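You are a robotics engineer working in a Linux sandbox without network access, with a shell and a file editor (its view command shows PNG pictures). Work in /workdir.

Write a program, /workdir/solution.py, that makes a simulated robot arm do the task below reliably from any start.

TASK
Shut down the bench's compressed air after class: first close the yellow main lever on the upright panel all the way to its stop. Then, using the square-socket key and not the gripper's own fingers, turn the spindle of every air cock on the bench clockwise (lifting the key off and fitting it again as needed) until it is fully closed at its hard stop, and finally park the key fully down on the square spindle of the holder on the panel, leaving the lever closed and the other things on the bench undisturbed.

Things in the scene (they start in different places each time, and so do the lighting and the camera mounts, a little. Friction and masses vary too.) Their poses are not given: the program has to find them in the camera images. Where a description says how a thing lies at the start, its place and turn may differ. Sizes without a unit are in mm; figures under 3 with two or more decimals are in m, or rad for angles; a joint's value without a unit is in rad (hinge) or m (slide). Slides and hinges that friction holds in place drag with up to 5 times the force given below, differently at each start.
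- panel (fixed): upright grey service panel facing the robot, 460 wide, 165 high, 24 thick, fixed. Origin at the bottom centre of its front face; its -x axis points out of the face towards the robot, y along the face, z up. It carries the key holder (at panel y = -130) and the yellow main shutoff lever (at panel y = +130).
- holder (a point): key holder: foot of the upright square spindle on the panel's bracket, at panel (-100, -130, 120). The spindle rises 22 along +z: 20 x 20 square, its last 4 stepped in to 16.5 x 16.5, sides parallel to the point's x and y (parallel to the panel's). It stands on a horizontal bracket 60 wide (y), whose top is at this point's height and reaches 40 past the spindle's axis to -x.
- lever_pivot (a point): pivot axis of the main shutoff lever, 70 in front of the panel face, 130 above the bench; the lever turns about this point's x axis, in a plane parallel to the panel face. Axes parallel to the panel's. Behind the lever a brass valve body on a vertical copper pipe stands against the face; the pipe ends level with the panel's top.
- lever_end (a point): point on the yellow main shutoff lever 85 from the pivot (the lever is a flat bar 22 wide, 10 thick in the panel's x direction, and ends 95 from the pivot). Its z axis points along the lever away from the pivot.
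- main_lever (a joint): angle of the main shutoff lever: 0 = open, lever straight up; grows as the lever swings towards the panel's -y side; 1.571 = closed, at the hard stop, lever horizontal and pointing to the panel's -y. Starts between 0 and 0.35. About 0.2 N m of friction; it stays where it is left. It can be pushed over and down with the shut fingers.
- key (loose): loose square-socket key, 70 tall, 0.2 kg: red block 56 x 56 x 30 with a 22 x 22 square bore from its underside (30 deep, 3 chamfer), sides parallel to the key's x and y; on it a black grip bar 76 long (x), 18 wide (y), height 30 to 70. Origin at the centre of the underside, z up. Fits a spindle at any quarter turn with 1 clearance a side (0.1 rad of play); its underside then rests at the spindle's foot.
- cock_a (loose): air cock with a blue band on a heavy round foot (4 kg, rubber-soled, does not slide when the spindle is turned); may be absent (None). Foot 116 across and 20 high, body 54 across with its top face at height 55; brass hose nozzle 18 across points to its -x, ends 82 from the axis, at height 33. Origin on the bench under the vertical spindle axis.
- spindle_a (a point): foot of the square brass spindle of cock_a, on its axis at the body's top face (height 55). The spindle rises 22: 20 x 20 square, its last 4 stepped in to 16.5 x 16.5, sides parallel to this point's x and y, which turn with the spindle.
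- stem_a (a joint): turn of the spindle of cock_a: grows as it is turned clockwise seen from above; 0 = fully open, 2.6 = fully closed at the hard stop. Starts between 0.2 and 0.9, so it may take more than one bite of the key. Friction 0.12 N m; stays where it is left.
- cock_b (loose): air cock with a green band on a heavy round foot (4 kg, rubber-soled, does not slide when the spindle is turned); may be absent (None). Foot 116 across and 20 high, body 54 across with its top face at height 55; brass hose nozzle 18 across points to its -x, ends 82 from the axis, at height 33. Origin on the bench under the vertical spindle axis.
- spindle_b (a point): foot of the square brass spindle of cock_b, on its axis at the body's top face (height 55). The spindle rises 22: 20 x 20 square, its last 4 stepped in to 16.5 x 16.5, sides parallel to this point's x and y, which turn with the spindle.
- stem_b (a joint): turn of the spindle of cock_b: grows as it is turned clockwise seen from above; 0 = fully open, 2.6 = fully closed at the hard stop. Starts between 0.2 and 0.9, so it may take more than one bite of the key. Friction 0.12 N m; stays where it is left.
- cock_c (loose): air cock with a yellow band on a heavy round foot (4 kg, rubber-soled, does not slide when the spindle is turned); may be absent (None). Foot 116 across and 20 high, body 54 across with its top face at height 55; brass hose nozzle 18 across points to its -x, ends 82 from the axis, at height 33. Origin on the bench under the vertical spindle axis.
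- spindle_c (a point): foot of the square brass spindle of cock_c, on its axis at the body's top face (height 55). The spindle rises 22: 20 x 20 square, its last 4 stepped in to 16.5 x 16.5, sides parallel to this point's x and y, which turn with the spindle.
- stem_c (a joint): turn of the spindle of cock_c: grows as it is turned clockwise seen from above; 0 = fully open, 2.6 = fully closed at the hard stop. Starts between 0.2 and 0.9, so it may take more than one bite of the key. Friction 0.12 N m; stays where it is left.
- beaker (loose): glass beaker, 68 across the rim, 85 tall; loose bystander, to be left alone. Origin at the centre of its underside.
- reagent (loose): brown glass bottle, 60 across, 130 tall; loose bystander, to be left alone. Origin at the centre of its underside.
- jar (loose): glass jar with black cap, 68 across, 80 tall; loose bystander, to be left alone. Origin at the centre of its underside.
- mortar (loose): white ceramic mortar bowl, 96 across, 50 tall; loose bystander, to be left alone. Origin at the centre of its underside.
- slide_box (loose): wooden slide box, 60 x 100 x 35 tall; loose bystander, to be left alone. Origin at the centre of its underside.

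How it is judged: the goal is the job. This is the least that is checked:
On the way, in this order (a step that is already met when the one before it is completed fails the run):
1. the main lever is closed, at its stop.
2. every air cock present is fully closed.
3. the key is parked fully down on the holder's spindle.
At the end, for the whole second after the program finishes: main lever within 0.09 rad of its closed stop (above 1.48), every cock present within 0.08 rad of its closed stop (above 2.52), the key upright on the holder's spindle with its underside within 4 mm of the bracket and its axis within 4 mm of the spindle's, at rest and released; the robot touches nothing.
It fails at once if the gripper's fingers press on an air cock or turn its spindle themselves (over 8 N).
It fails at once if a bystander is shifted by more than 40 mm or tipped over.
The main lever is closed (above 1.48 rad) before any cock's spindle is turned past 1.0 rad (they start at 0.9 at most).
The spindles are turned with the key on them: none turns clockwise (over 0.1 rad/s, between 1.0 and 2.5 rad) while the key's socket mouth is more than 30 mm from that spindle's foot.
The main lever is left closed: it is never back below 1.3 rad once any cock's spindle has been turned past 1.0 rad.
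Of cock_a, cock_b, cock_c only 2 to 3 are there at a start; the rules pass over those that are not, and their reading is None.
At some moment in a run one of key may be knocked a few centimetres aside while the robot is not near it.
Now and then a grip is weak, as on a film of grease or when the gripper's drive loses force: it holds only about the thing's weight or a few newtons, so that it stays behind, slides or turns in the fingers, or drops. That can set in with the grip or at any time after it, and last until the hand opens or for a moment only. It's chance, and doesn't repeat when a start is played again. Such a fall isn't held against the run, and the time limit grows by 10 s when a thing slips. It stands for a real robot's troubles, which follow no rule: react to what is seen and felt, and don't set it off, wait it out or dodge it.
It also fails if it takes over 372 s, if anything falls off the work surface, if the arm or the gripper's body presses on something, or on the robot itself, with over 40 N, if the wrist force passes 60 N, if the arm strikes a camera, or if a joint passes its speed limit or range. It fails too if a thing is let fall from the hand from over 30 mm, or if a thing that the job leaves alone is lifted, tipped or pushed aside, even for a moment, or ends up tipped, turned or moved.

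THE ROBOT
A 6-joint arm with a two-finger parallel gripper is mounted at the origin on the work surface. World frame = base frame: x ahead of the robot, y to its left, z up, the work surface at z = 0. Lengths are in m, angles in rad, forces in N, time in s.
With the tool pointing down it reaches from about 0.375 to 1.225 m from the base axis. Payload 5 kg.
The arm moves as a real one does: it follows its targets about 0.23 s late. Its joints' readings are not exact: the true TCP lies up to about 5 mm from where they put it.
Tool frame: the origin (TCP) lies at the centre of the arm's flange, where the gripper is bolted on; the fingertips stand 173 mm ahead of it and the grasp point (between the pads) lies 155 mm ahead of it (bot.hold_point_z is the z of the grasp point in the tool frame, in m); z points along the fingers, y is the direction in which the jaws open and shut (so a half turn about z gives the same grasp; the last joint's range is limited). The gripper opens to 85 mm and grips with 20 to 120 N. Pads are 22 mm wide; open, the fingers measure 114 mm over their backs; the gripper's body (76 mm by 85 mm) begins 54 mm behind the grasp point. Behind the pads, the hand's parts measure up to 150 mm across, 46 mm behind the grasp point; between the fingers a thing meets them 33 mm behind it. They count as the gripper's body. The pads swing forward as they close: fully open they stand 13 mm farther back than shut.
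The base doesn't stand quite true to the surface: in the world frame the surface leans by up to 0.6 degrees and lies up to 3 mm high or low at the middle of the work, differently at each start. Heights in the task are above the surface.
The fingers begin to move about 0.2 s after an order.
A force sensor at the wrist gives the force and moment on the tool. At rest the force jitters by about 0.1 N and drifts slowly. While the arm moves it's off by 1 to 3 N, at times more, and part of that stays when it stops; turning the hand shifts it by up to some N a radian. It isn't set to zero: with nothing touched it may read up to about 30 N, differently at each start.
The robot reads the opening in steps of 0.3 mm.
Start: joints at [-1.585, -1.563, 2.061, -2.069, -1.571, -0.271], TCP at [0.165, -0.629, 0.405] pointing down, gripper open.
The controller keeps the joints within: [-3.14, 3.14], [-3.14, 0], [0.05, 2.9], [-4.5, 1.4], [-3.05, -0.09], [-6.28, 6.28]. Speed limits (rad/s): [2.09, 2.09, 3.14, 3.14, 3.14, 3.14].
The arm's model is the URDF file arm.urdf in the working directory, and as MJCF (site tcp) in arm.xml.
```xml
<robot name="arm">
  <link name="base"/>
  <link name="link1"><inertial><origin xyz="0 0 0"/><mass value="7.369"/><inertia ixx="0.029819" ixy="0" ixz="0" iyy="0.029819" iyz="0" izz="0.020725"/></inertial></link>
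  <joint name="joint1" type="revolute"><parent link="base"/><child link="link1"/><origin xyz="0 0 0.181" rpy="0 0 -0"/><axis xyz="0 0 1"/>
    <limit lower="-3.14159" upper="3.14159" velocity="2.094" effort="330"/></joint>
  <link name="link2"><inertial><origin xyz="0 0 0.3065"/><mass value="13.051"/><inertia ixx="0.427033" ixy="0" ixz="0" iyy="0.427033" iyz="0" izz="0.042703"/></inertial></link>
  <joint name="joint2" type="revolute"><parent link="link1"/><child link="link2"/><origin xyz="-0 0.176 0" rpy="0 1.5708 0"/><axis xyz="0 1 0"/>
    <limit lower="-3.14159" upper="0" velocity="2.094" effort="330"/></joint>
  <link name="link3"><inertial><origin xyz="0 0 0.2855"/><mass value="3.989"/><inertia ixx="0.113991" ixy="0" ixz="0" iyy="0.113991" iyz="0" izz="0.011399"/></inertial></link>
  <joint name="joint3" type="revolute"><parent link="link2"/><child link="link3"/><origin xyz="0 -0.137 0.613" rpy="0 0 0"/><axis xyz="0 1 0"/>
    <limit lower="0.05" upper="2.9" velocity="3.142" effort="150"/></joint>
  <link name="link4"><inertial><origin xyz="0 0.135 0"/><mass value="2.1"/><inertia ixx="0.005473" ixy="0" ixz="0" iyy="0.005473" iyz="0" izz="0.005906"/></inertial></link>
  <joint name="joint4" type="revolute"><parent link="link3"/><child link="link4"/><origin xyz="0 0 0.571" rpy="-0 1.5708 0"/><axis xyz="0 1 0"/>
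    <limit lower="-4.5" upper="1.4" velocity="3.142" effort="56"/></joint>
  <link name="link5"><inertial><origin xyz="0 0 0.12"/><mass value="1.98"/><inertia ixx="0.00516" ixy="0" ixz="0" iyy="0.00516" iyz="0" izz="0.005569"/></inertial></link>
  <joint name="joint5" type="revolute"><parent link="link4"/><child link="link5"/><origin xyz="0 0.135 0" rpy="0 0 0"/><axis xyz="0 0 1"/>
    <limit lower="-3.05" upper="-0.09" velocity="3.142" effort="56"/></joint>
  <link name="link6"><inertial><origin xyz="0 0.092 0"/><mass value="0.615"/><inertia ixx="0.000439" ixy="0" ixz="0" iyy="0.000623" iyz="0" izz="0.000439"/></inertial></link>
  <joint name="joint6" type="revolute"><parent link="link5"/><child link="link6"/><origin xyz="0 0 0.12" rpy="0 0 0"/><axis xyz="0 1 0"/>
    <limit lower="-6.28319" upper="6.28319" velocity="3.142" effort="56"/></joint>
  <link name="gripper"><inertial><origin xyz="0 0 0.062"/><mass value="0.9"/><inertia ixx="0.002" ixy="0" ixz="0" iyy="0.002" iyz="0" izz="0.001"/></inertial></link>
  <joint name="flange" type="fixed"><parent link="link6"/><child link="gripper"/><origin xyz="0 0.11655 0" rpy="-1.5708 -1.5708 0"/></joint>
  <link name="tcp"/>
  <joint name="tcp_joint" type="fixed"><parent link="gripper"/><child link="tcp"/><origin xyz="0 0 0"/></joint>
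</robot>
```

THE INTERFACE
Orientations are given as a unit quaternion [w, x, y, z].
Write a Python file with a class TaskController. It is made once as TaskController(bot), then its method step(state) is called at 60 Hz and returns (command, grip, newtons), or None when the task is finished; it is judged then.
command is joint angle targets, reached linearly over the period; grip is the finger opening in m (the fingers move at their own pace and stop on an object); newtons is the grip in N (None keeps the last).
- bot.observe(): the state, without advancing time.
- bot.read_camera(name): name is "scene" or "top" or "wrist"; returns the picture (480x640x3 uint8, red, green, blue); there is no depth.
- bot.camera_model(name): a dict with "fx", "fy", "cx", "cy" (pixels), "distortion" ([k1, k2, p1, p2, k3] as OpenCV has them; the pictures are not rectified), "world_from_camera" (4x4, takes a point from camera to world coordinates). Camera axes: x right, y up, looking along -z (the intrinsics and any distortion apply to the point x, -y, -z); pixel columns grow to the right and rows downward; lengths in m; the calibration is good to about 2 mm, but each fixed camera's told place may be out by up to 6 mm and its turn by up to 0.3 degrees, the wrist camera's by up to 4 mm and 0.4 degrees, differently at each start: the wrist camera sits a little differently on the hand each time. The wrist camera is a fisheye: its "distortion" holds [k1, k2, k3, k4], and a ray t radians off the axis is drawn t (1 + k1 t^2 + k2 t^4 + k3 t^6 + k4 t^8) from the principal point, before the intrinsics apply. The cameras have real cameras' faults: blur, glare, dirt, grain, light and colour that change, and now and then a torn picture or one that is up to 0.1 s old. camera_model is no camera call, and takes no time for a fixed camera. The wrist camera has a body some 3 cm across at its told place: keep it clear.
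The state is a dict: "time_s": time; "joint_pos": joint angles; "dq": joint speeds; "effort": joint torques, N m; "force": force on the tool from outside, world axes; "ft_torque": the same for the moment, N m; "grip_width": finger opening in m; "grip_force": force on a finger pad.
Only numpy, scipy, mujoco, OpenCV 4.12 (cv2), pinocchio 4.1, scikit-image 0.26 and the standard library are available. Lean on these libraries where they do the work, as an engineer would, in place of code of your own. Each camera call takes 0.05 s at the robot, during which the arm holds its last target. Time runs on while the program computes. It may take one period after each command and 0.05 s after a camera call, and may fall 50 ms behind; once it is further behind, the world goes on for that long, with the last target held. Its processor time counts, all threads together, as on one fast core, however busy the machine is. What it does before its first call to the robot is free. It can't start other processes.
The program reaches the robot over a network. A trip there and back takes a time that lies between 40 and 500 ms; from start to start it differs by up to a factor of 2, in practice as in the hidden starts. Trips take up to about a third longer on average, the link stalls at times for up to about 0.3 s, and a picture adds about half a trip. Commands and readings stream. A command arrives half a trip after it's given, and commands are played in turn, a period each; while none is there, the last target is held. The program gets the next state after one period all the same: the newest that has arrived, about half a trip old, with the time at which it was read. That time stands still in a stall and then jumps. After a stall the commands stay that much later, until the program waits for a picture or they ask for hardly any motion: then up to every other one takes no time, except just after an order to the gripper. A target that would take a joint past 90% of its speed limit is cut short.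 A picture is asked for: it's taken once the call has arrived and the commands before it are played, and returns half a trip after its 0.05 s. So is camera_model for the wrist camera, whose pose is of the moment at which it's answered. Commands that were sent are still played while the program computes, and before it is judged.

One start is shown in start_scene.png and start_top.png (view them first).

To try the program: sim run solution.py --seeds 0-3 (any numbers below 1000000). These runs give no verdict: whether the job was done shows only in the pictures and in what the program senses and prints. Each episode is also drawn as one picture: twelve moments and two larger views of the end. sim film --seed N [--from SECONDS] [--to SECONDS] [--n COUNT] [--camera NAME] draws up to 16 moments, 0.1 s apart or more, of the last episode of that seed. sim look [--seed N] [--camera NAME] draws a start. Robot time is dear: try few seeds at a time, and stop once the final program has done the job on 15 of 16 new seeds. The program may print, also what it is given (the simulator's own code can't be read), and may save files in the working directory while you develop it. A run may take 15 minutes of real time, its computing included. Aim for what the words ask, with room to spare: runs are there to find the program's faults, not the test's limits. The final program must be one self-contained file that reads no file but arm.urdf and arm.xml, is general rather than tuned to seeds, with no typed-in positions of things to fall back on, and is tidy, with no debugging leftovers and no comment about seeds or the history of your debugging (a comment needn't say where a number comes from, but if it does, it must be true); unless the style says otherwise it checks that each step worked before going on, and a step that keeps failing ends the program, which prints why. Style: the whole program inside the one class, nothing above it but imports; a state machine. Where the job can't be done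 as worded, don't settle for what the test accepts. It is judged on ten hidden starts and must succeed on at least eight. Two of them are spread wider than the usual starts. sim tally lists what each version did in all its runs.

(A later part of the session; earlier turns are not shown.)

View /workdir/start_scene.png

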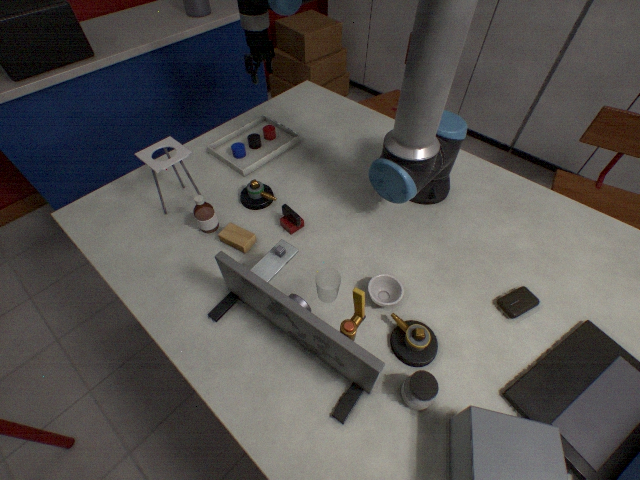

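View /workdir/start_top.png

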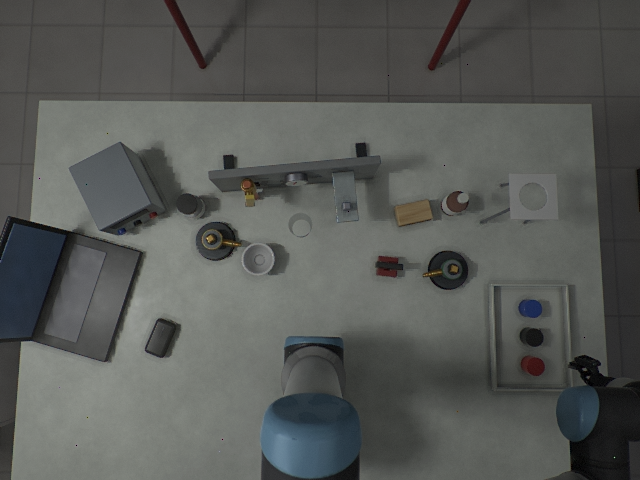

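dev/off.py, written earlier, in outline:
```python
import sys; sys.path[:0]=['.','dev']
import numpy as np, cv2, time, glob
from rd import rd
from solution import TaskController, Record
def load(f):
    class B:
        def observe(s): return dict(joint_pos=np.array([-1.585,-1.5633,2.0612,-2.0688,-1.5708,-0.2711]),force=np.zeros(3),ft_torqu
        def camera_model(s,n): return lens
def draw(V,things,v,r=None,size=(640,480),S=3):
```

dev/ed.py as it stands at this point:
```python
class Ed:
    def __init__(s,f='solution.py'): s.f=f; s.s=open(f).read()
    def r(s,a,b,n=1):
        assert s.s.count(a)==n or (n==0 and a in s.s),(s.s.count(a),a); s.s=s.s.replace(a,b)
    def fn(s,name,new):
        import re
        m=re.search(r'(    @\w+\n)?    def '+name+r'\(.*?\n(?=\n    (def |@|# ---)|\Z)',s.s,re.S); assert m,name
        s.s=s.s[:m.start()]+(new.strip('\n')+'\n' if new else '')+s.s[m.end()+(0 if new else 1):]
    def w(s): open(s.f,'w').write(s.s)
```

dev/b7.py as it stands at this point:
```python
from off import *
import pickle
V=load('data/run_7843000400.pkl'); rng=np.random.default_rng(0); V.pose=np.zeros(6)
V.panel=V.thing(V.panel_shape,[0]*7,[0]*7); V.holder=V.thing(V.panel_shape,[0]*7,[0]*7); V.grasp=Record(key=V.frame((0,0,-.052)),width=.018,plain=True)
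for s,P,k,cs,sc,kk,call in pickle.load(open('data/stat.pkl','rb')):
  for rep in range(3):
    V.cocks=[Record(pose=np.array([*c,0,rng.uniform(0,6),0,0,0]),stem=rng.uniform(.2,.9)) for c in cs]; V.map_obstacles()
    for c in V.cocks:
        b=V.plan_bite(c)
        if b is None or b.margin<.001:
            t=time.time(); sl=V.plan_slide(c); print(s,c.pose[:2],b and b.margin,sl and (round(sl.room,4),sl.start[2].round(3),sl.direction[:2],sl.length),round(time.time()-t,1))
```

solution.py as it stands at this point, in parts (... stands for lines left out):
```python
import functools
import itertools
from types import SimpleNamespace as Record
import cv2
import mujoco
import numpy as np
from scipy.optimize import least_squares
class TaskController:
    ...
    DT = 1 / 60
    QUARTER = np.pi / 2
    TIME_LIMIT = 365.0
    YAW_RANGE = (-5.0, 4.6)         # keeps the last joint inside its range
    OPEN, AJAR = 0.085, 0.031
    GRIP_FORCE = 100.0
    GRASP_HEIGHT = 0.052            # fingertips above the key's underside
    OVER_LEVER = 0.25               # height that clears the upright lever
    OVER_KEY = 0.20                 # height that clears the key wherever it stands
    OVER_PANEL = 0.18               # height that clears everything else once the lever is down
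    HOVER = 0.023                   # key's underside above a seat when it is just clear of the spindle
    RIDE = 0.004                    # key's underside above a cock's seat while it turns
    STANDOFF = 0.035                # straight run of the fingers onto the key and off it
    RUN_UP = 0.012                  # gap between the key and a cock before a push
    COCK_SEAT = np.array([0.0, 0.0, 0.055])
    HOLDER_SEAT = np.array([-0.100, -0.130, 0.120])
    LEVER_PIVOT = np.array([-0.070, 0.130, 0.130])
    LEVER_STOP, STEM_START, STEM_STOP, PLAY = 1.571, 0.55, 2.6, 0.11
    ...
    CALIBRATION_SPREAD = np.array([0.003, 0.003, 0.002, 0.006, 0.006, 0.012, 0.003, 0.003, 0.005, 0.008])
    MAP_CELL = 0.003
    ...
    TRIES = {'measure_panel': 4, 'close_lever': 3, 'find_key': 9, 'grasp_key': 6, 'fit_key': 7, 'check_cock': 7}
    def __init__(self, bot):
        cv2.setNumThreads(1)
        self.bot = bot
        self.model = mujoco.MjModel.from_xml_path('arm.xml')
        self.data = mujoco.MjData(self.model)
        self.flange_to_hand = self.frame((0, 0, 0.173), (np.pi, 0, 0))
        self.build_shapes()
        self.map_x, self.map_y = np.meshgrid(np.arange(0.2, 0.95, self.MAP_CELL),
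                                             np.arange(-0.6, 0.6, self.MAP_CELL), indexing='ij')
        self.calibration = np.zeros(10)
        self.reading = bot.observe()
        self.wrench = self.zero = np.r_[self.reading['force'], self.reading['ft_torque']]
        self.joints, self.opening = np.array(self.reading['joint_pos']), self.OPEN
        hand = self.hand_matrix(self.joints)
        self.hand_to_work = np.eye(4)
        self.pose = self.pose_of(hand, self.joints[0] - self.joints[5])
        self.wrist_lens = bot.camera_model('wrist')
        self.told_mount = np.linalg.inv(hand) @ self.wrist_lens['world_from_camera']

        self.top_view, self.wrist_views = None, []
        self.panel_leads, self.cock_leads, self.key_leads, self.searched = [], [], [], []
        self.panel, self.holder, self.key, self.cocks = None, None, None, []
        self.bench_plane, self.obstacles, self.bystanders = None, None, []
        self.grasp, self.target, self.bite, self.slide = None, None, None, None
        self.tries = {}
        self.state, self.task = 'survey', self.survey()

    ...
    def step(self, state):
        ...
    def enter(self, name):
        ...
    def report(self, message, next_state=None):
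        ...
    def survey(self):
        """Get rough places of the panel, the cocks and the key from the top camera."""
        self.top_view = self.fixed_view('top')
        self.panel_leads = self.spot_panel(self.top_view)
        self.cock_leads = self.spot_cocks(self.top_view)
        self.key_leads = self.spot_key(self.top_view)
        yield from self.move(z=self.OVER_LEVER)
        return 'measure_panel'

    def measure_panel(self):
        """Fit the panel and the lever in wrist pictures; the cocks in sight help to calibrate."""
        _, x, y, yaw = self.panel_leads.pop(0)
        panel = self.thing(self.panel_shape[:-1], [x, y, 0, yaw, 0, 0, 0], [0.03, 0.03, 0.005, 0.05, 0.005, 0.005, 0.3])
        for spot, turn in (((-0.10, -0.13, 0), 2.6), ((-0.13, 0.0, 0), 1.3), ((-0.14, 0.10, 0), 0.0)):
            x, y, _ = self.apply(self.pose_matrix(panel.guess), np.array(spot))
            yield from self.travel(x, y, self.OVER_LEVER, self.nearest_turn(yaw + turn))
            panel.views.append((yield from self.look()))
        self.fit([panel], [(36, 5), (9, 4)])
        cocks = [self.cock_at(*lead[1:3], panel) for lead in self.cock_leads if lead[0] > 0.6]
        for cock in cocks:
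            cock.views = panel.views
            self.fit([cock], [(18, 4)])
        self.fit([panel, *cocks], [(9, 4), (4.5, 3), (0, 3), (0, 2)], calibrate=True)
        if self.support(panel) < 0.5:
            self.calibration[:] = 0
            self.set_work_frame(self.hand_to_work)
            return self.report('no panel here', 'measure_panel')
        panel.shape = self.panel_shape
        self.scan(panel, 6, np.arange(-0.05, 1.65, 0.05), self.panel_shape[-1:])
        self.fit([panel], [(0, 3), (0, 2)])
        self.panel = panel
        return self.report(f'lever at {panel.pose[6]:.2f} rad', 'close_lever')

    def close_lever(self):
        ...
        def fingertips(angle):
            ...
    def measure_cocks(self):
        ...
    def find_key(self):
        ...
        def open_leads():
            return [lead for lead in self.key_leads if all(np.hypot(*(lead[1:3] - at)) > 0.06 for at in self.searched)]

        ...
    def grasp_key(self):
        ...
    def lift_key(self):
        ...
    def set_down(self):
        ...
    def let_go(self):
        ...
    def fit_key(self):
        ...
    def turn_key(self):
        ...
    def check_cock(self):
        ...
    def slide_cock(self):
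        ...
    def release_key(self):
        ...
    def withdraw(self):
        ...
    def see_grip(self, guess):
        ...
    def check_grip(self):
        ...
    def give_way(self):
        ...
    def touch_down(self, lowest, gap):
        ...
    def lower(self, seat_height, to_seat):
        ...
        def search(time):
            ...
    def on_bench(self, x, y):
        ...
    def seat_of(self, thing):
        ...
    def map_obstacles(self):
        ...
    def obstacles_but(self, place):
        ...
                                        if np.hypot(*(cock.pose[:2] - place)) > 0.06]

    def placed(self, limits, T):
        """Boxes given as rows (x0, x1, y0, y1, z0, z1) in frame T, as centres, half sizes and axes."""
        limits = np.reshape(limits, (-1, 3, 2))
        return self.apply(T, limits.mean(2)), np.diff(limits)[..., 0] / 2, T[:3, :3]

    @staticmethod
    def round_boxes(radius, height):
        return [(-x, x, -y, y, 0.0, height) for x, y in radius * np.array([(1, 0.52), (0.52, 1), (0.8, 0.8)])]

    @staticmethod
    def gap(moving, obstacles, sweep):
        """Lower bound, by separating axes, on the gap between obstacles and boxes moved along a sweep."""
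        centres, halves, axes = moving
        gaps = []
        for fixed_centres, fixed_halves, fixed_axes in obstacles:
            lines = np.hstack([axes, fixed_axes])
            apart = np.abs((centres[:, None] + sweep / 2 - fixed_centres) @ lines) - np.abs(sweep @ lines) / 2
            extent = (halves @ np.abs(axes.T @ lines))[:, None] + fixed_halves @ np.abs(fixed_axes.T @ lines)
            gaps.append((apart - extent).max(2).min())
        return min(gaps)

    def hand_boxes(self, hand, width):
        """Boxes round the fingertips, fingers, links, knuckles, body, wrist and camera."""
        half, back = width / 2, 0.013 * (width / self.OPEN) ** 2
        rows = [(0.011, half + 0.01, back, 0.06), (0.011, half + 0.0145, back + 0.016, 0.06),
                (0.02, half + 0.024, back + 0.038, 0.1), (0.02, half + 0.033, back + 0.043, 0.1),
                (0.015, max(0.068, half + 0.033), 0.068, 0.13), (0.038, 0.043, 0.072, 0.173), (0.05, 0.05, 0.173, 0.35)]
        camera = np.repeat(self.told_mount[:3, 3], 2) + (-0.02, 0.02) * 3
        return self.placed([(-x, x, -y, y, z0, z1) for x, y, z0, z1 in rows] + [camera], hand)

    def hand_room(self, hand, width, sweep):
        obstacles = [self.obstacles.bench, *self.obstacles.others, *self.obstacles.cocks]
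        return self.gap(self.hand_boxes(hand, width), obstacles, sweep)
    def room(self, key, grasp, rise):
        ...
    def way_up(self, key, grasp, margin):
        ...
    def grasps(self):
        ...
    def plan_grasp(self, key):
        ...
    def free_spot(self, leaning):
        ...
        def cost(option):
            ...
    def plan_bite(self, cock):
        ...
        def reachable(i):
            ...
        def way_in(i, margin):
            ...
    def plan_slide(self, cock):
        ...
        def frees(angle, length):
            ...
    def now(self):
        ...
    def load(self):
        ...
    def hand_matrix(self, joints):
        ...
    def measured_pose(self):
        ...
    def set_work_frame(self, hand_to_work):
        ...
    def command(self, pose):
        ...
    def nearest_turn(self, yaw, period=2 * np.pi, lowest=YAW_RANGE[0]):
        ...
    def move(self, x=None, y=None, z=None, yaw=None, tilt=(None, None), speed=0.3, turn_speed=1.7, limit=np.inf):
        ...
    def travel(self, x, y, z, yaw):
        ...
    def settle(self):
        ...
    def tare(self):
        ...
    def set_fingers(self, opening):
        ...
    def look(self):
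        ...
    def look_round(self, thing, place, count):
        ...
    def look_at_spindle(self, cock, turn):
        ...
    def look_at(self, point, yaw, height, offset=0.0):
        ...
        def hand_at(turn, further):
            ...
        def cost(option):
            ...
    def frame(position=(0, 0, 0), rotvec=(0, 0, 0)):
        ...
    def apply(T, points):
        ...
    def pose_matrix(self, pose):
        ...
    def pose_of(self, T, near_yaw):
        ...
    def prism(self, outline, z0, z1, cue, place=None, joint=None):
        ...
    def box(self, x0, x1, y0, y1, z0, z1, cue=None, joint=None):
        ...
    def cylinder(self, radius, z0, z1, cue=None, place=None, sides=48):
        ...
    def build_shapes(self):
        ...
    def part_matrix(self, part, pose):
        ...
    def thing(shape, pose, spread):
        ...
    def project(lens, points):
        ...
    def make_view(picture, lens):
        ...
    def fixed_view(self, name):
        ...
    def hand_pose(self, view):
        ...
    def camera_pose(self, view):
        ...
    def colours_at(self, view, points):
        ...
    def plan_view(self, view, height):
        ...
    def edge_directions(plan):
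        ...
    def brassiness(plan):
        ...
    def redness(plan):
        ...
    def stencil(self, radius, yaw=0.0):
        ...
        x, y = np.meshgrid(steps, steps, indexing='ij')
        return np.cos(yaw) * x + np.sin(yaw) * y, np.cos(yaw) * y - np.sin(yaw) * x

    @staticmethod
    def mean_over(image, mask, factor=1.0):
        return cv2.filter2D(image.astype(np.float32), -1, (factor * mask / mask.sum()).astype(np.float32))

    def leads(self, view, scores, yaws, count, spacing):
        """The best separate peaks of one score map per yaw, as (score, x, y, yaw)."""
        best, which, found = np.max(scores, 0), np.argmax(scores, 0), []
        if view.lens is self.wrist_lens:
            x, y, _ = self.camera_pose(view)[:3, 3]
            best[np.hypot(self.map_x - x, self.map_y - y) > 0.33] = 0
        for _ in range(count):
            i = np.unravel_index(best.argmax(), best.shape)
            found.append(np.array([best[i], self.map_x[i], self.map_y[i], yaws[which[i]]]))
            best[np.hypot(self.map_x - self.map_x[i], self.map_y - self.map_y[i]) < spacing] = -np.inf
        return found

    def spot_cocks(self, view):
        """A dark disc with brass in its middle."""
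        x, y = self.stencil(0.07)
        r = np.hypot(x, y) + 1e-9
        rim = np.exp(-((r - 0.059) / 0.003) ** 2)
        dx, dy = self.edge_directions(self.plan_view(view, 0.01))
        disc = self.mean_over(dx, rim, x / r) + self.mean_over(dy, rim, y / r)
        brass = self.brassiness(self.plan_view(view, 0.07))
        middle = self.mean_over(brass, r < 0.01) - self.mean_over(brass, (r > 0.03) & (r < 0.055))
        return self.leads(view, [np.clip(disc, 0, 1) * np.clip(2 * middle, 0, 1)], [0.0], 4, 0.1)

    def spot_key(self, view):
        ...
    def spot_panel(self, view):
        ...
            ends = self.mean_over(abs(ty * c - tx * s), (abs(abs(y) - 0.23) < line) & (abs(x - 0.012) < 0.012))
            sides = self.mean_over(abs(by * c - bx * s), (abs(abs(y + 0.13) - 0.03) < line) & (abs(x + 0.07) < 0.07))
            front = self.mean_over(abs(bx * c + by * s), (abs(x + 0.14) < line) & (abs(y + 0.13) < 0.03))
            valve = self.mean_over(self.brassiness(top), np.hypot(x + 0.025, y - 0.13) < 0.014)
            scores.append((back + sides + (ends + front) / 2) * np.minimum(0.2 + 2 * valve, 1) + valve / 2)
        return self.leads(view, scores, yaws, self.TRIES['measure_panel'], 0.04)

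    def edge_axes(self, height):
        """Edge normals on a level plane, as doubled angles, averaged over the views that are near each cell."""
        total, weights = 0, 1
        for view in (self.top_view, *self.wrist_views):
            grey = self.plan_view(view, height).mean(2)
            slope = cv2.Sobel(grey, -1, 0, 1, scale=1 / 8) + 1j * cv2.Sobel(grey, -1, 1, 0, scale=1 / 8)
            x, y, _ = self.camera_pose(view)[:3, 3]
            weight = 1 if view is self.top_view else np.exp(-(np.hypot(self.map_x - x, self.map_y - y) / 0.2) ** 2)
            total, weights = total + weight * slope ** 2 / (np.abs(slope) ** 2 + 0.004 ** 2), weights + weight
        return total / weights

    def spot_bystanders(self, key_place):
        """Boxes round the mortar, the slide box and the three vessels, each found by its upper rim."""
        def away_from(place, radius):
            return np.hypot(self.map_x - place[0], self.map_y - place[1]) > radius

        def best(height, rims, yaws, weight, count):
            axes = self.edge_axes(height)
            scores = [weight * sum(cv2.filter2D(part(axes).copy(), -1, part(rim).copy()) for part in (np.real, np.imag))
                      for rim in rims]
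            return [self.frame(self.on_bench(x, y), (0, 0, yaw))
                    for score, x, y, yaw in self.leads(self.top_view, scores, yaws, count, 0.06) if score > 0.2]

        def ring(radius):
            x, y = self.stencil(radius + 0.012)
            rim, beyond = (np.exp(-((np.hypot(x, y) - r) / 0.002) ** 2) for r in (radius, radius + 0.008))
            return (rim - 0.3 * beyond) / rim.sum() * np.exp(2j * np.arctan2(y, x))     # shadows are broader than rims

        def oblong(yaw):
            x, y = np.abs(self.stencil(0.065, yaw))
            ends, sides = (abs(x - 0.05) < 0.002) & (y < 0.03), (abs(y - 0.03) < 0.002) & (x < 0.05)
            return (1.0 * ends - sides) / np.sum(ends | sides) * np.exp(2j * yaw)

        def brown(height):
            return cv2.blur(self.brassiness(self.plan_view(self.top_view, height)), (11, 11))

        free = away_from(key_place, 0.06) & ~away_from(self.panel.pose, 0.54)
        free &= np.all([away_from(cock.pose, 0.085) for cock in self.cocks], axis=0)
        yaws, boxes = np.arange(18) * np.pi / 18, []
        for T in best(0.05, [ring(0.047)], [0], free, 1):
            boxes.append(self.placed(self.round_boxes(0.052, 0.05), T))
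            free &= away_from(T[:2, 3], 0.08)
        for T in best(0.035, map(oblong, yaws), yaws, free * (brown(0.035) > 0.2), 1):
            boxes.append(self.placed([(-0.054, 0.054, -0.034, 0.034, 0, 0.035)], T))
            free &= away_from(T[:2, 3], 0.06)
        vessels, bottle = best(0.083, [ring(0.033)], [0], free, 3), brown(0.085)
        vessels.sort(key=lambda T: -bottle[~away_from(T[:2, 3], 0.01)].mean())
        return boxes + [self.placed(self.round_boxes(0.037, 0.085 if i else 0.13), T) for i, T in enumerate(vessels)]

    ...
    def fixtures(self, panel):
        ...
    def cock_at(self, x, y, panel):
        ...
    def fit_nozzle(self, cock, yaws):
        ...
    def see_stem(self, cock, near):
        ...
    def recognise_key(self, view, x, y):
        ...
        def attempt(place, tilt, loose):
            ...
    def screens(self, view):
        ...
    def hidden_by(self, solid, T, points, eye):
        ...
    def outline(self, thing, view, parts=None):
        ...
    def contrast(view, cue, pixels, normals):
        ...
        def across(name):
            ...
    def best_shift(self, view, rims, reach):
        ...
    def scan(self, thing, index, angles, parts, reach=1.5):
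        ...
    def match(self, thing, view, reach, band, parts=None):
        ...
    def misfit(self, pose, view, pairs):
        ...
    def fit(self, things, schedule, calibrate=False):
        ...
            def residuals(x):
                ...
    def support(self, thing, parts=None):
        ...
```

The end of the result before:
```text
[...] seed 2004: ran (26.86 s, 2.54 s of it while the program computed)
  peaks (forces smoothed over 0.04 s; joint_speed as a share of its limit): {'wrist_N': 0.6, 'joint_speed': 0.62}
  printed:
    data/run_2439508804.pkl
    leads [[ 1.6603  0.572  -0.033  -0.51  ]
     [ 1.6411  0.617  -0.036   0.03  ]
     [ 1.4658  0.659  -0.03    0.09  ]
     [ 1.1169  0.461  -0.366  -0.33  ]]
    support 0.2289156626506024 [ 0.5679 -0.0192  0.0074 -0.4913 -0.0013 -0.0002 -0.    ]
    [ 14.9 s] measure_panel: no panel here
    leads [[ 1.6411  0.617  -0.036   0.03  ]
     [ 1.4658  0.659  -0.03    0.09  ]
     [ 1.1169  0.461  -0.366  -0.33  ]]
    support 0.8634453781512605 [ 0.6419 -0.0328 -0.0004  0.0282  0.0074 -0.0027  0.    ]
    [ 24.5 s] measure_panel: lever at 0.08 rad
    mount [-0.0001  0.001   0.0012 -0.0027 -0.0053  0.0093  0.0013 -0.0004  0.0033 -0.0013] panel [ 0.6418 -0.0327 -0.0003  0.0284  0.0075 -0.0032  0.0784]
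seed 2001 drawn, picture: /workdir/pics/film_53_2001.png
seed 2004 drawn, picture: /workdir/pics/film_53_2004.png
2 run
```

```bash
cd /workdir && cat > dev/b13.py <<'E'
from off import *
from multiprocessing import Pool
V=load('data/run_7843000400.pkl'); lens=V.views[0].lens
def f(s):
    v=V.make_view(cv2.imread(f'looks/{s}.png')[...,::-1],lens); L=np.array(V.spot_panel(v)); return s,L
with Pool(4) as p: R=p.map(f,range(100,200))
ims=[]
for s,L in R:
    ok=(abs(L[:,3])<.2)&(L[:,1]>.56)
    if not ok[0] or L[0,0]-L[1,0]<.1: print(s,L.round(2).tolist())
print(np.percentile([L[0,3] for s,L in R],[0,5,50,95,100]))
E
python dev/b13.py
```

```text
112 [[1.51, 0.67, -0.06, -0.12], [1.43, 0.71, -0.05, 0.03], [1.33, 0.49, -0.2, -0.09], [1.25, 0.6, -0.04, -0.6]]
129 [[1.52, 0.6, 0.1, 0.0], [1.44, 0.39, -0.53, 0.03], [1.29, 0.56, 0.1, 0.0], [1.21, 0.65, 0.12, 0.57]]
143 [[1.44, 0.67, -0.11, 0.27], [1.37, 0.61, -0.12, 0.06], [1.28, 0.4, -0.43, -0.21], [1.14, 0.48, -0.46, -0.6]]
152 [[1.36, 0.68, -0.26, -0.42], [1.35, 0.66, -0.05, 0.15], [1.32, 0.73, -0.04, 0.45], [1.28, 0.73, -0.25, -0.03]]
160 [[1.51, 0.41, -0.45, -0.24], [1.25, 0.33, 0.14, -0.51], [1.24, 0.37, -0.44, -0.57], [1.22, 0.39, 0.14, 0.0]]
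194 [[1.53, 0.72, 0.01, 0.09], [1.47, 0.67, 0.0, 0.0], [1.33, 0.63, 0.0, -0.51], [1.25, 0.59, 0.15, 0.27]]
[-0.42 -0.12  0.    0.12  0.27]
```

```bash
cd /workdir && cp pics/look_115.png looks/2001.png && cat > dev/b14.py <<'E'
from off import *
V=load('data/run_7843000400.pkl'); lens=V.views[0].lens; ims=[]
for s in map(int,sys.argv[1:]):
    v=V.make_view(cv2.imread(f'looks/{s}.png')[...,::-1],lens); L=V.spot_panel(v)
    im=(np.exp(V.plan_view(v,0.165))*170).clip(0,255).astype('uint8')[...,::-1].copy(); im=cv2.resize(im,None,fx=2,fy=2)
    for i,l in enumerate(L[:2]):
        P=V.apply(V.frame((l[1],l[2],0),(0,0,l[3])),np.array([[0,-.23,0],[.024,-.23,0],[.024,.23,0],[0,.23,0]])); cv2.polylines(im,[np.c_[(P[:,1]+.6)/.0015,(P[:,0]-.2)/.0015].astype(int)],1,[(0,0,255),(0,255,0)][i],1)
    ims.append(cv2.putText(im,str(s),(5,25),0,.8,(0,255,255),2))
sheet('m1.png',ims,2)
E
python dev/b14.py 160 152 143 112 2001 194
```

View /workdir/m1.png

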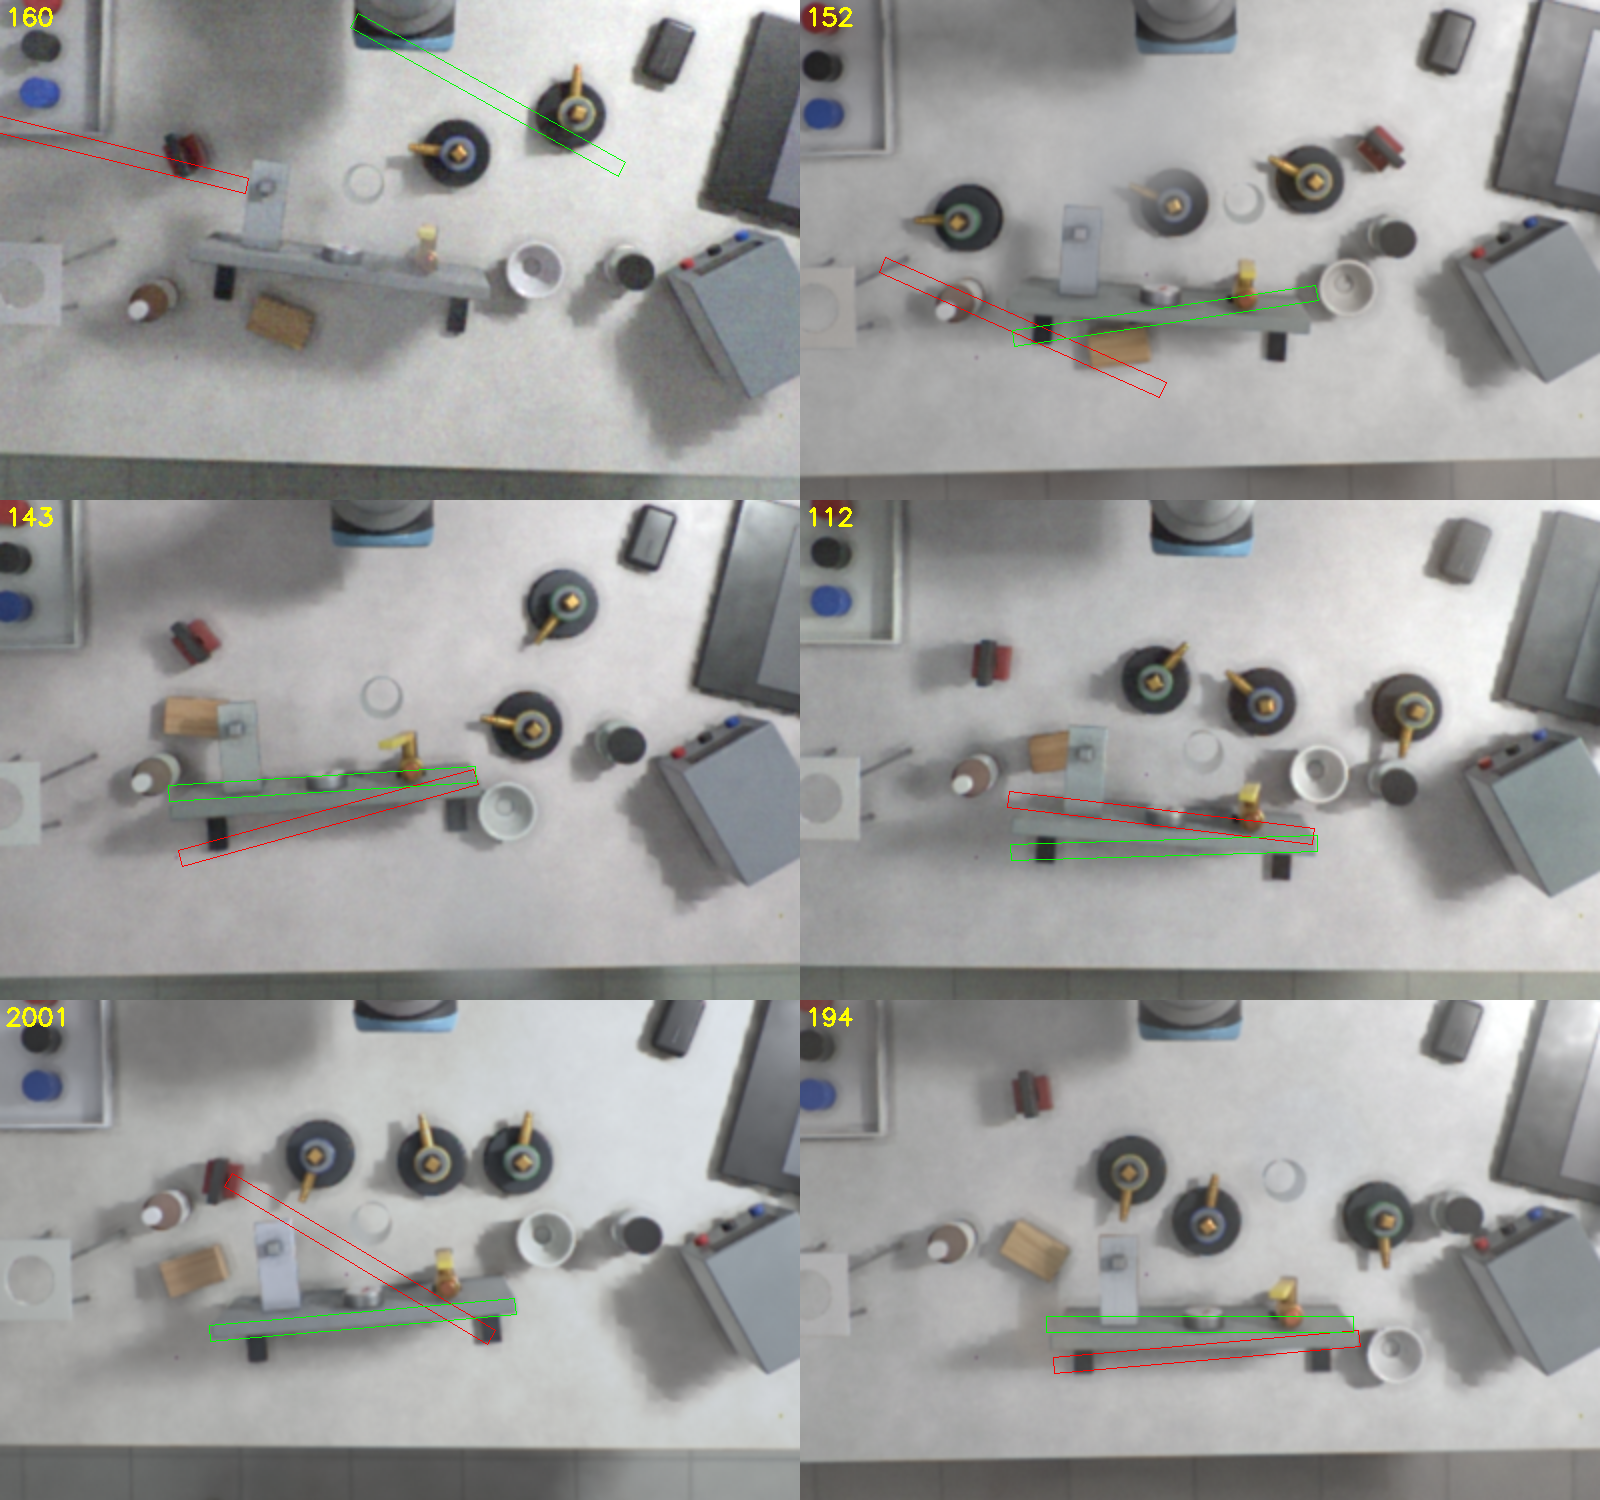

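```bash
cd /workdir && cp solution.py dev/sol_v11.py && cat > dev/e31.py <<'E'
from ed import Ed
e=Ed()
e.fn('spot_panel','''
    def spot_panel(self):
        """The outlines of the plate's top and of the bracket, and the brass valve."""
        plate, bracket = self.edge_axes(0.165), self.edge_axes(0.12)
        brass = self.brassiness(self.plan_view(self.top_view, 0.165))
        yaws, scores = np.arange(-0.6, 0.61, 0.02), []
        for yaw in yaws:
            x, y = self.stencil(0.24, yaw)
            scores.append(self.along(plate, self.oblong(self.panel_boxes[0], yaw))
                          + self.along(bracket, self.oblong(self.panel_boxes[1], yaw))
                          + 0.25 * self.mean_over(brass, np.hypot(x + 0.025, y - 0.13) < 0.014))
        return self.leads(self.top_view, scores, yaws, self.TRIES['measure_panel'], 0.04)
''')
e.r("        self.panel_leads = self.spot_panel(self.top_view)\n","")
e.r("self.panel_leads, self.cock_leads, self.key_leads, self.searched = [], [], [], []","self.cock_leads, self.key_leads, self.searched = [], [], []")
e.r("""        _, x, y, yaw = self.panel_leads.pop(0)
""","""        _, x, y, yaw = next(lead for lead in self.spot_panel() if self.untried(lead, 0.015))
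        self.searched.append((x, y))
""")
e.r("        self.panel = panel\n","        self.panel, self.searched = panel, []\n")
e.r("""            return [lead for lead in self.key_leads if all(np.hypot(*(lead[1:3] - at)) > 0.06 for at in self.searched)]
""","""            return [lead for lead in self.key_leads if self.untried(lead, 0.06)]
""")
e.r("""    def spot_cocks(self""","""    def untried(self, lead, radius):
        return all(np.hypot(*(lead[1:3] - place)) > radius for place in self.searched)

    def spot_cocks(self""")
e.r("""            scores = [weight * sum(cv2.filter2D(part(axes).copy(), -1, part(rim).copy()) for part in (np.real, np.imag))
                      for rim in rims]
""","""            scores = [weight * self.along(axes, rim) for rim in rims]
""")
import re
def cut(start,end):
    i=e.s.index(start); j=e.s.index(end,i); t=e.s[i:j]; e.s=e.s[:i]+e.s[j:]; return t
cut("        def ring(radius):","        def brown(")
axes=cut("    def edge_axes(","    def spot_bystanders(")
e.r("    def leads(self",axes+'''    @staticmethod
    def along(axes, rim):
        """How well the edges round each cell run along a rim, given as weighted normals in the same form."""
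        return sum(cv2.filter2D(np.float32(part(axes)), -1, np.float32(part(rim))) for part in (np.real, np.imag))

    def ring(self, radius):
        """A round rim. Edges that carry on beyond it count against it, since those are shadows."""
        x, y = self.stencil(radius + 0.012)
        rim, beyond = (np.exp(-((np.hypot(x, y) - r) / 0.002) ** 2) for r in (radius, radius + 0.008))
        return (rim - 0.3 * beyond) / rim.sum() * np.exp(2j * np.arctan2(y, x))

    def oblong(self, limits, yaw):
        """The rim of a box's top."""
        (x0, x1, y0, y1), (x, y) = limits[:4], self.stencil(np.abs(limits[:4]).max() + 0.015, yaw)
        out_x, out_y = np.maximum(x0 - x, x - x1), np.maximum(y0 - y, y - y1)
        rim = np.abs(np.maximum(out_x, out_y)) < 0.002
        return rim * np.sign(out_x - out_y) / rim.sum() * np.exp(2j * yaw)

    def leads(self''')
e.r("[ring(0.047)]","[self.ring(0.047)]"); e.r("[ring(0.033)]","[self.ring(0.033)]")
e.r("""        for T in best(0.035, map(oblong, yaws), yaws, free""","""        rims = [self.oblong((-0.05, 0.05, -0.03, 0.03), yaw) for yaw in yaws]
        for T in best(0.035, rims, yaws, free""")
e.w()
E
python dev/e31.py; cat > dev/b13.py <<'E'
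from off import *
import pickle
from multiprocessing import Pool
V=load('data/run_7843000400.pkl'); lens=V.views[0].lens; old={r[0]:r[1] for r in pickle.load(open('data/stat.pkl','rb'))}
def f(s):
    V.top_view=V.make_view(cv2.imread(f'looks/{s}.png')[...,::-1],lens); t=time.process_time(); L=np.array(V.spot_panel()); return s,L,time.process_time()-t
with Pool(4) as p: R=p.map(f,[*range(100,200),2001])
for s,L,t in R:
    d=np.hypot(*(L[0,1:3]-old[s][:2])) if s in old else 9
    if d>.012 or L[0,0]-L[1,0]<.15: print(s,round(d,3),L.round(2).tolist()[:2])
print(np.percentile([L[0,3] for s,L,t in R],[0,5,50,95,100]),np.percentile([L[0,0]-L[1,0] for s,L,t in R],[0,5,50]),t)
E
python dev/b13.py; sed -i 's/L=V.spot_panel(v)/V.top_view=v; L=V.spot_panel()/' dev/b14.py; python dev/b14.py 160 152 143 112 2001 194
```

View /workdir/m1.png

```text
101 0.024 [[1.05, 0.74, -0.02, -0.12], [0.61, 0.74, -0.08, -0.1]]
112 0.03 [[0.96, 0.69, -0.05, -0.08], [0.55, 0.41, -0.58, 0.04]]
114 0.03 [[1.03, 0.69, -0.01, -0.04], [0.57, 0.39, -0.58, 0.0]]
115 0.027 [[1.0, 0.65, 0.09, 0.1], [0.53, 0.66, 0.03, 0.12]]
116 0.028 [[0.92, 0.67, 0.09, 0.12], [0.55, 0.68, 0.02, 0.12]]
119 0.027 [[0.93, 0.67, -0.07, -0.1], [0.55, 0.41, -0.41, -0.04]]
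124 0.024 [[0.99, 0.7, 0.11, -0.02], [0.57, 0.67, 0.03, 0.0]]
125 0.024 [[1.03, 0.71, -0.08, 0.02], [0.57, 0.71, -0.14, 0.0]]
133 0.03 [[0.99, 0.63, 0.02, -0.02], [0.53, 0.62, -0.04, -0.02]]
136 0.027 [[1.02, 0.66, -0.02, -0.08], [0.65, 0.61, -0.03, -0.16]]
139 0.03 [[0.98, 0.7, 0.09, -0.08], [0.57, 0.73, -0.06, 0.0]]
143 0.027 [[0.87, 0.64, -0.12, 0.06], [0.54, 0.59, -0.12, 0.08]]
158 0.027 [[1.02, 0.64, -0.1, -0.02], [0.53, 0.63, -0.16, 0.0]]
160 0.411 [[0.67, 0.6, -0.09, -0.12], [0.49, 0.72, -0.28, -0.06]]
172 0.027 [[1.0, 0.68, 0.11, 0.02], [0.73, 0.69, -0.01, 0.0]]
174 0.027 [[1.0, 0.62, -0.1, -0.08], [0.53, 0.3, -0.47, 0.0]]
180 0.027 [[1.08, 0.68, 0.09, -0.08], [0.52, 0.63, 0.1, 0.02]]
189 0.024 [[1.05, 0.72, 0.14, 0.04], [0.59, 0.73, 0.08, 0.04]]
197 0.031 [[1.01, 0.68, 0.05, 0.08], [0.54, 0.67, 0.11, 0.08]]
199 0.027 [[1.04, 0.64, -0.11, -0.08], [0.62, 0.41, -0.48, -0.16]]
2001 9 [[1.0, 0.66, -0.06, 0.08], [0.56, 0.66, 0.0, 0.08]]
[-0.14 -0.1   0.    0.1   0.12] [0.1802 0.3271 0.4389] 1.880180504000002
```

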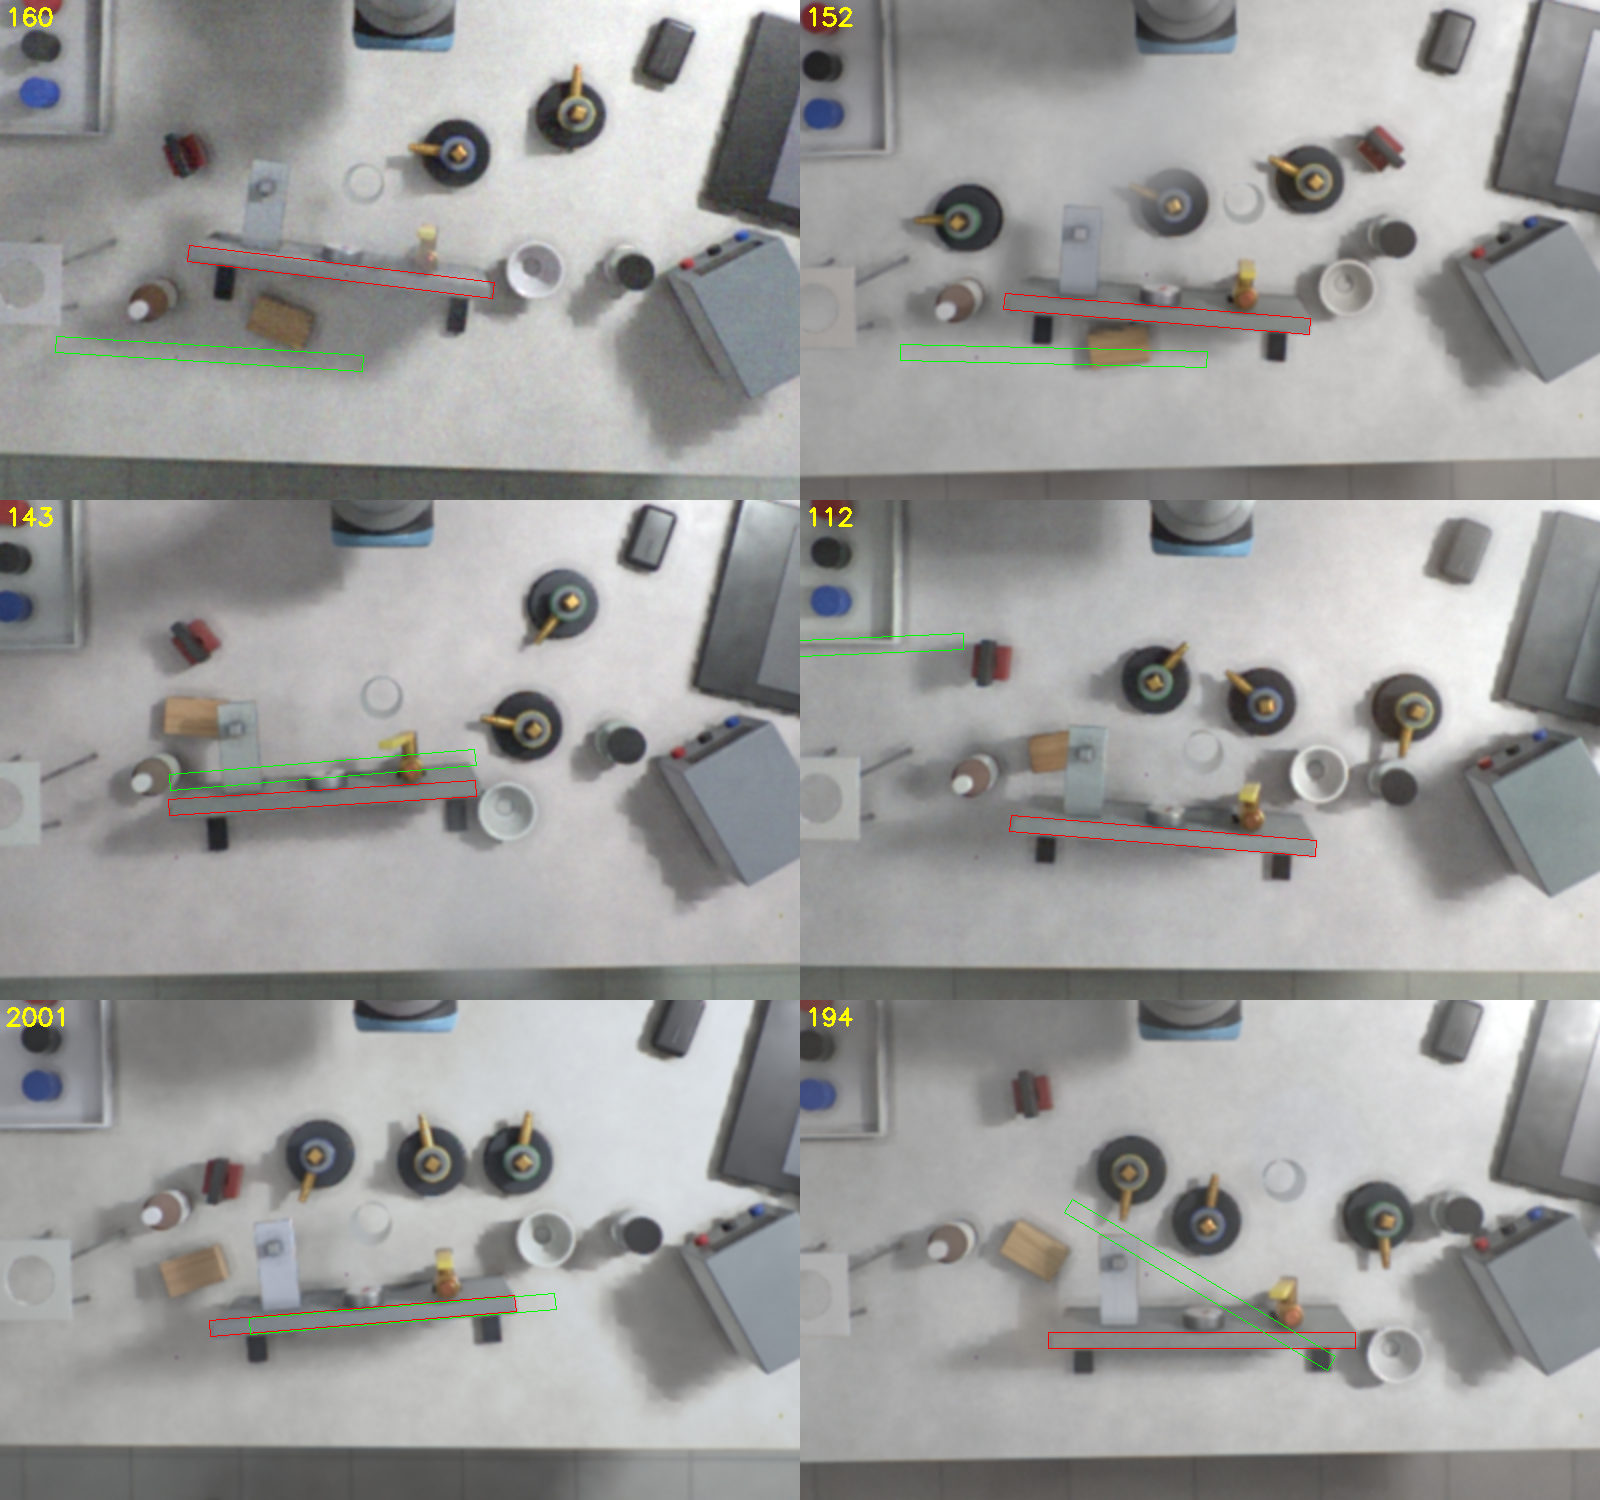

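```bash
cd /workdir && cat > dev/e32.py <<'E'
from ed import Ed
e=Ed()
e.r("""        _, x, y, yaw = next(lead for lead in self.spot_panel() if self.untried(lead, 0.015))
        self.searched.append((x, y))
""","""        _, x, y, yaw = self.spot_panel()
""")
e.r("        self.panel, self.searched = panel, []\n","        self.panel = panel\n")
e.r("""            return [lead for lead in self.key_leads if self.untried(lead, 0.06)]
""","""            return [lead for lead in self.key_leads if all(np.hypot(*(lead[1:3] - at)) > 0.06 for at in self.searched)]
""")
e.fn('untried','')
e.r("self.leads(self.top_view, scores, yaws, self.TRIES['measure_panel'], 0.04)","self.leads(self.top_view, scores, yaws, 1, 0.0)[0]")
e.r('"""The outlines of the plate\'s top and of the bracket, and the brass valve."""','"""The outlines of the plate\'s top and of the bracket, and the brass valve, in all views so far."""')
e.r("Get rough places of the panel, the cocks and the key from the top camera.","Get rough places of the cocks and the key from the top camera.")
e.w()
E
python dev/e32.py; cat > dev/b15.py <<'E'
from off import *
from multiprocessing import Pool
V=load('data/run_7843000400.pkl'); lens=V.views[0].lens
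def f(s):
    v=V.make_view(cv2.imread(f'looks/{s}.png')[...,::-1],lens); return s,np.array(V.spot_cocks(v)),np.array(V.spot_key(v))
with Pool(4) as p: R=p.map(f,range(100,200))
for s,C,K in R:
    if C[1,0]<.55 or .22<C[2,0]<.55 or C[3,0]>.3: print('cock',s,C[:,0].round(2))
    if len(K)==0 or K[0,0]<.3: print('key',s,K.round(2).tolist())
E
python dev/b15.py; python dev/b4.py | head -10 | cut -c1-60; awk 'length>120{print FNR": "length}' solution.py
```

```text
cock 101 [0.82 0.8  0.79 0.38]
cock 103 [0.81 0.76 0.27 0.26]
cock 104 [0.81 0.79 0.77 0.36]
cock 105 [0.82 0.81 0.78 0.45]
cock 106 [0.82 0.81 0.34 0.3 ]
cock 107 [0.84 0.8  0.29 0.29]
cock 109 [0.81 0.79 0.31 0.29]
cock 110 [0.83 0.79 0.25 0.21]
cock 111 [0.82 0.81 0.81 0.37]
cock 114 [0.85 0.82 0.81 0.33]
cock 115 [0.81 0.8  0.24 0.23]
cock 116 [0.74 0.66 0.23 0.15]
key 116 [[0.18, 0.62, -0.25, 0.17], [0.15, 0.2, -0.6, 0.0], [0.08, 0.68, -0.33, 0.0]]
cock 117 [0.84 0.83 0.3  0.29]
cock 119 [0.83 0.82 0.79 0.37]
cock 120 [0.8  0.76 0.7  0.32]
cock 121 [0.83 0.82 0.81 0.31]
cock 122 [0.8  0.63 0.46 0.27]
cock 123 [0.82 0.81 0.75 0.35]
cock 124 [0.82 0.76 0.27 0.27]
cock 125 [0.76 0.75 0.75 0.36]
key 125 [[0.26, 0.55, 0.38, 2.27], [0.12, 0.69, -0.38, 0.0], [0.05, 0.61, 0.47, 0.0]]
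cock 126 [0.81 0.79 0.32 0.11]
cock 127 [0.8  0.77 0.36 0.19]
cock 128 [0.8  0.79 0.29 0.23]
cock 131 [0.82 0.82 0.27 0.23]
cock 133 [0.81 0.8  0.63 0.41]
cock 134 [0.78 0.7  0.32 0.25]
cock 135 [0.78 0.76 0.35 0.31]
cock 137 [0.81 0.78 0.77 0.32]
cock 138 [0.83 0.82 0.79 0.43]
cock 139 [0.81 0.8  0.79 0.43]
cock 140 [0.83 0.56 0.49 0.35]
cock 141 [0.84 0.83 0.83 0.39]
cock 142 [0.84 0.83 0.78 0.32]
cock 143 [0.84 0.79 0.31 0.18]
cock 144 [0.82 0.81 0.51 0.33]
cock 145 [0.82 0.82 0.67 0.32]
cock 146 [0.8  0.77 0.27 0.23]
cock 147 [0.81 0.81 0.79 0.43]
cock 148 [0.81 0.79 0.78 0.36]
cock 149 [0.84 0.82 0.65 0.31]
cock 150 [0.79 0.78 0.23 0.22]
cock 151 [0.8  0.78 0.24 0.24]
cock 153 [0.8  0.8  0.8  0.36]
cock 155 [0.81 0.76 0.3  0.29]
cock 156 [0.79 0.7  0.31 0.29]
cock 157 [0.83 0.81 0.74 0.37]
cock 158 [0.8  0.64 0.28 0.2 ]
key 158 [[0.25, 0.57, 0.15, 0.17], [0.15, 0.73, -0.22, 0.0], [0.09, 0.63, 0.02, 2.09]]
cock 159 [0.81 0.78 0.33 0.29]
cock 160 [0.82 0.81 0.32 0.31]
cock 161 [0.82 0.8  0.36 0.27]
cock 162 [0.81 0.8  0.4  0.35]
cock 163 [0.79 0.79 0.69 0.3 ]
cock 164 [0.81 0.8  0.79 0.38]
cock 166 [0.82 0.82 0.32 0.32]
cock 167 [0.8  0.77 0.32 0.31]
cock 168 [0.81 0.8  0.78 0.35]
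cock 169 [0.81 0.8  0.37 0.32]
cock 170 [0.79 0.68 0.34 0.33]
cock 171 [0.82 0.77 0.71 0.32]
cock 172 [0.83 0.79 0.31 0.23]
cock 173 [0.8  0.64 0.37 0.32]
cock 174 [0.82 0.77 0.37 0.26]
cock 175 [0.81 0.8  0.31 0.31]
cock 176 [0.83 0.8  0.72 0.43]
cock 177 [0.74 0.69 0.26 0.23]
key 177 [[0.18, 0.56, 0.08, 1.4], [0.07, 0.66, -0.4, 0.0], [0.06, 0.71, 0.27, 0.0]]
cock 179 [0.79 0.77 0.39 0.34]
cock 180 [0.78 0.76 0.32 0.23]
cock 181 [0.84 0.84 0.4  0.23]
cock 182 [0.77 0.76 0.33 0.27]
cock 184 [0.83 0.81 0.32 0.23]
cock 188 [0.82 0.81 0.32 0.28]
cock 189 [0.82 0.81 0.79 0.42]
cock 190 [0.81 0.81 0.34 0.29]
cock 192 [0.8  0.8  0.33 0.31]
cock 193 [0.78 0.77 0.77 0.31]
cock 195 [0.83 0.82 0.8  0.3 ]
cock 196 [0.81 0.8  0.78 0.36]
cock 197 [0.81 0.81 0.8  0.34]
cock 199 [0.82 0.74 0.74 0.32]
9203536381 1.05 0.03 (np.True_, array([0.4376, 0.1562, 0.053
9203609309 0.75 0.19 None
9203643519 0.8 0.02 (np.True_, array([ 0.4577,  0.1467,  0.0
7365235561 0.93 0.04 (np.True_, array([ 0.4914, -0.1715,  0.
7365370961 0.78 0.02 (np.True_, array([ 0.4723,  0.1706,  0.
7842960967 0.88 0.04 (np.True_, array([ 0.4605, -0.2152,  0.
7843000400 0.75 0.02 (np.True_, array([ 0.4121, -0.0215,  0.
7843261446 0.76 0.02 (np.True_, array([ 0.4731, -0.2368,  0.
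8691214726 0.82 0.07 (np.False_, array([ 0.5506,  0.1861,  0
9203661048 1.14 0.03 (np.True_, array([ 0.4123,  0.2648,  0.
```

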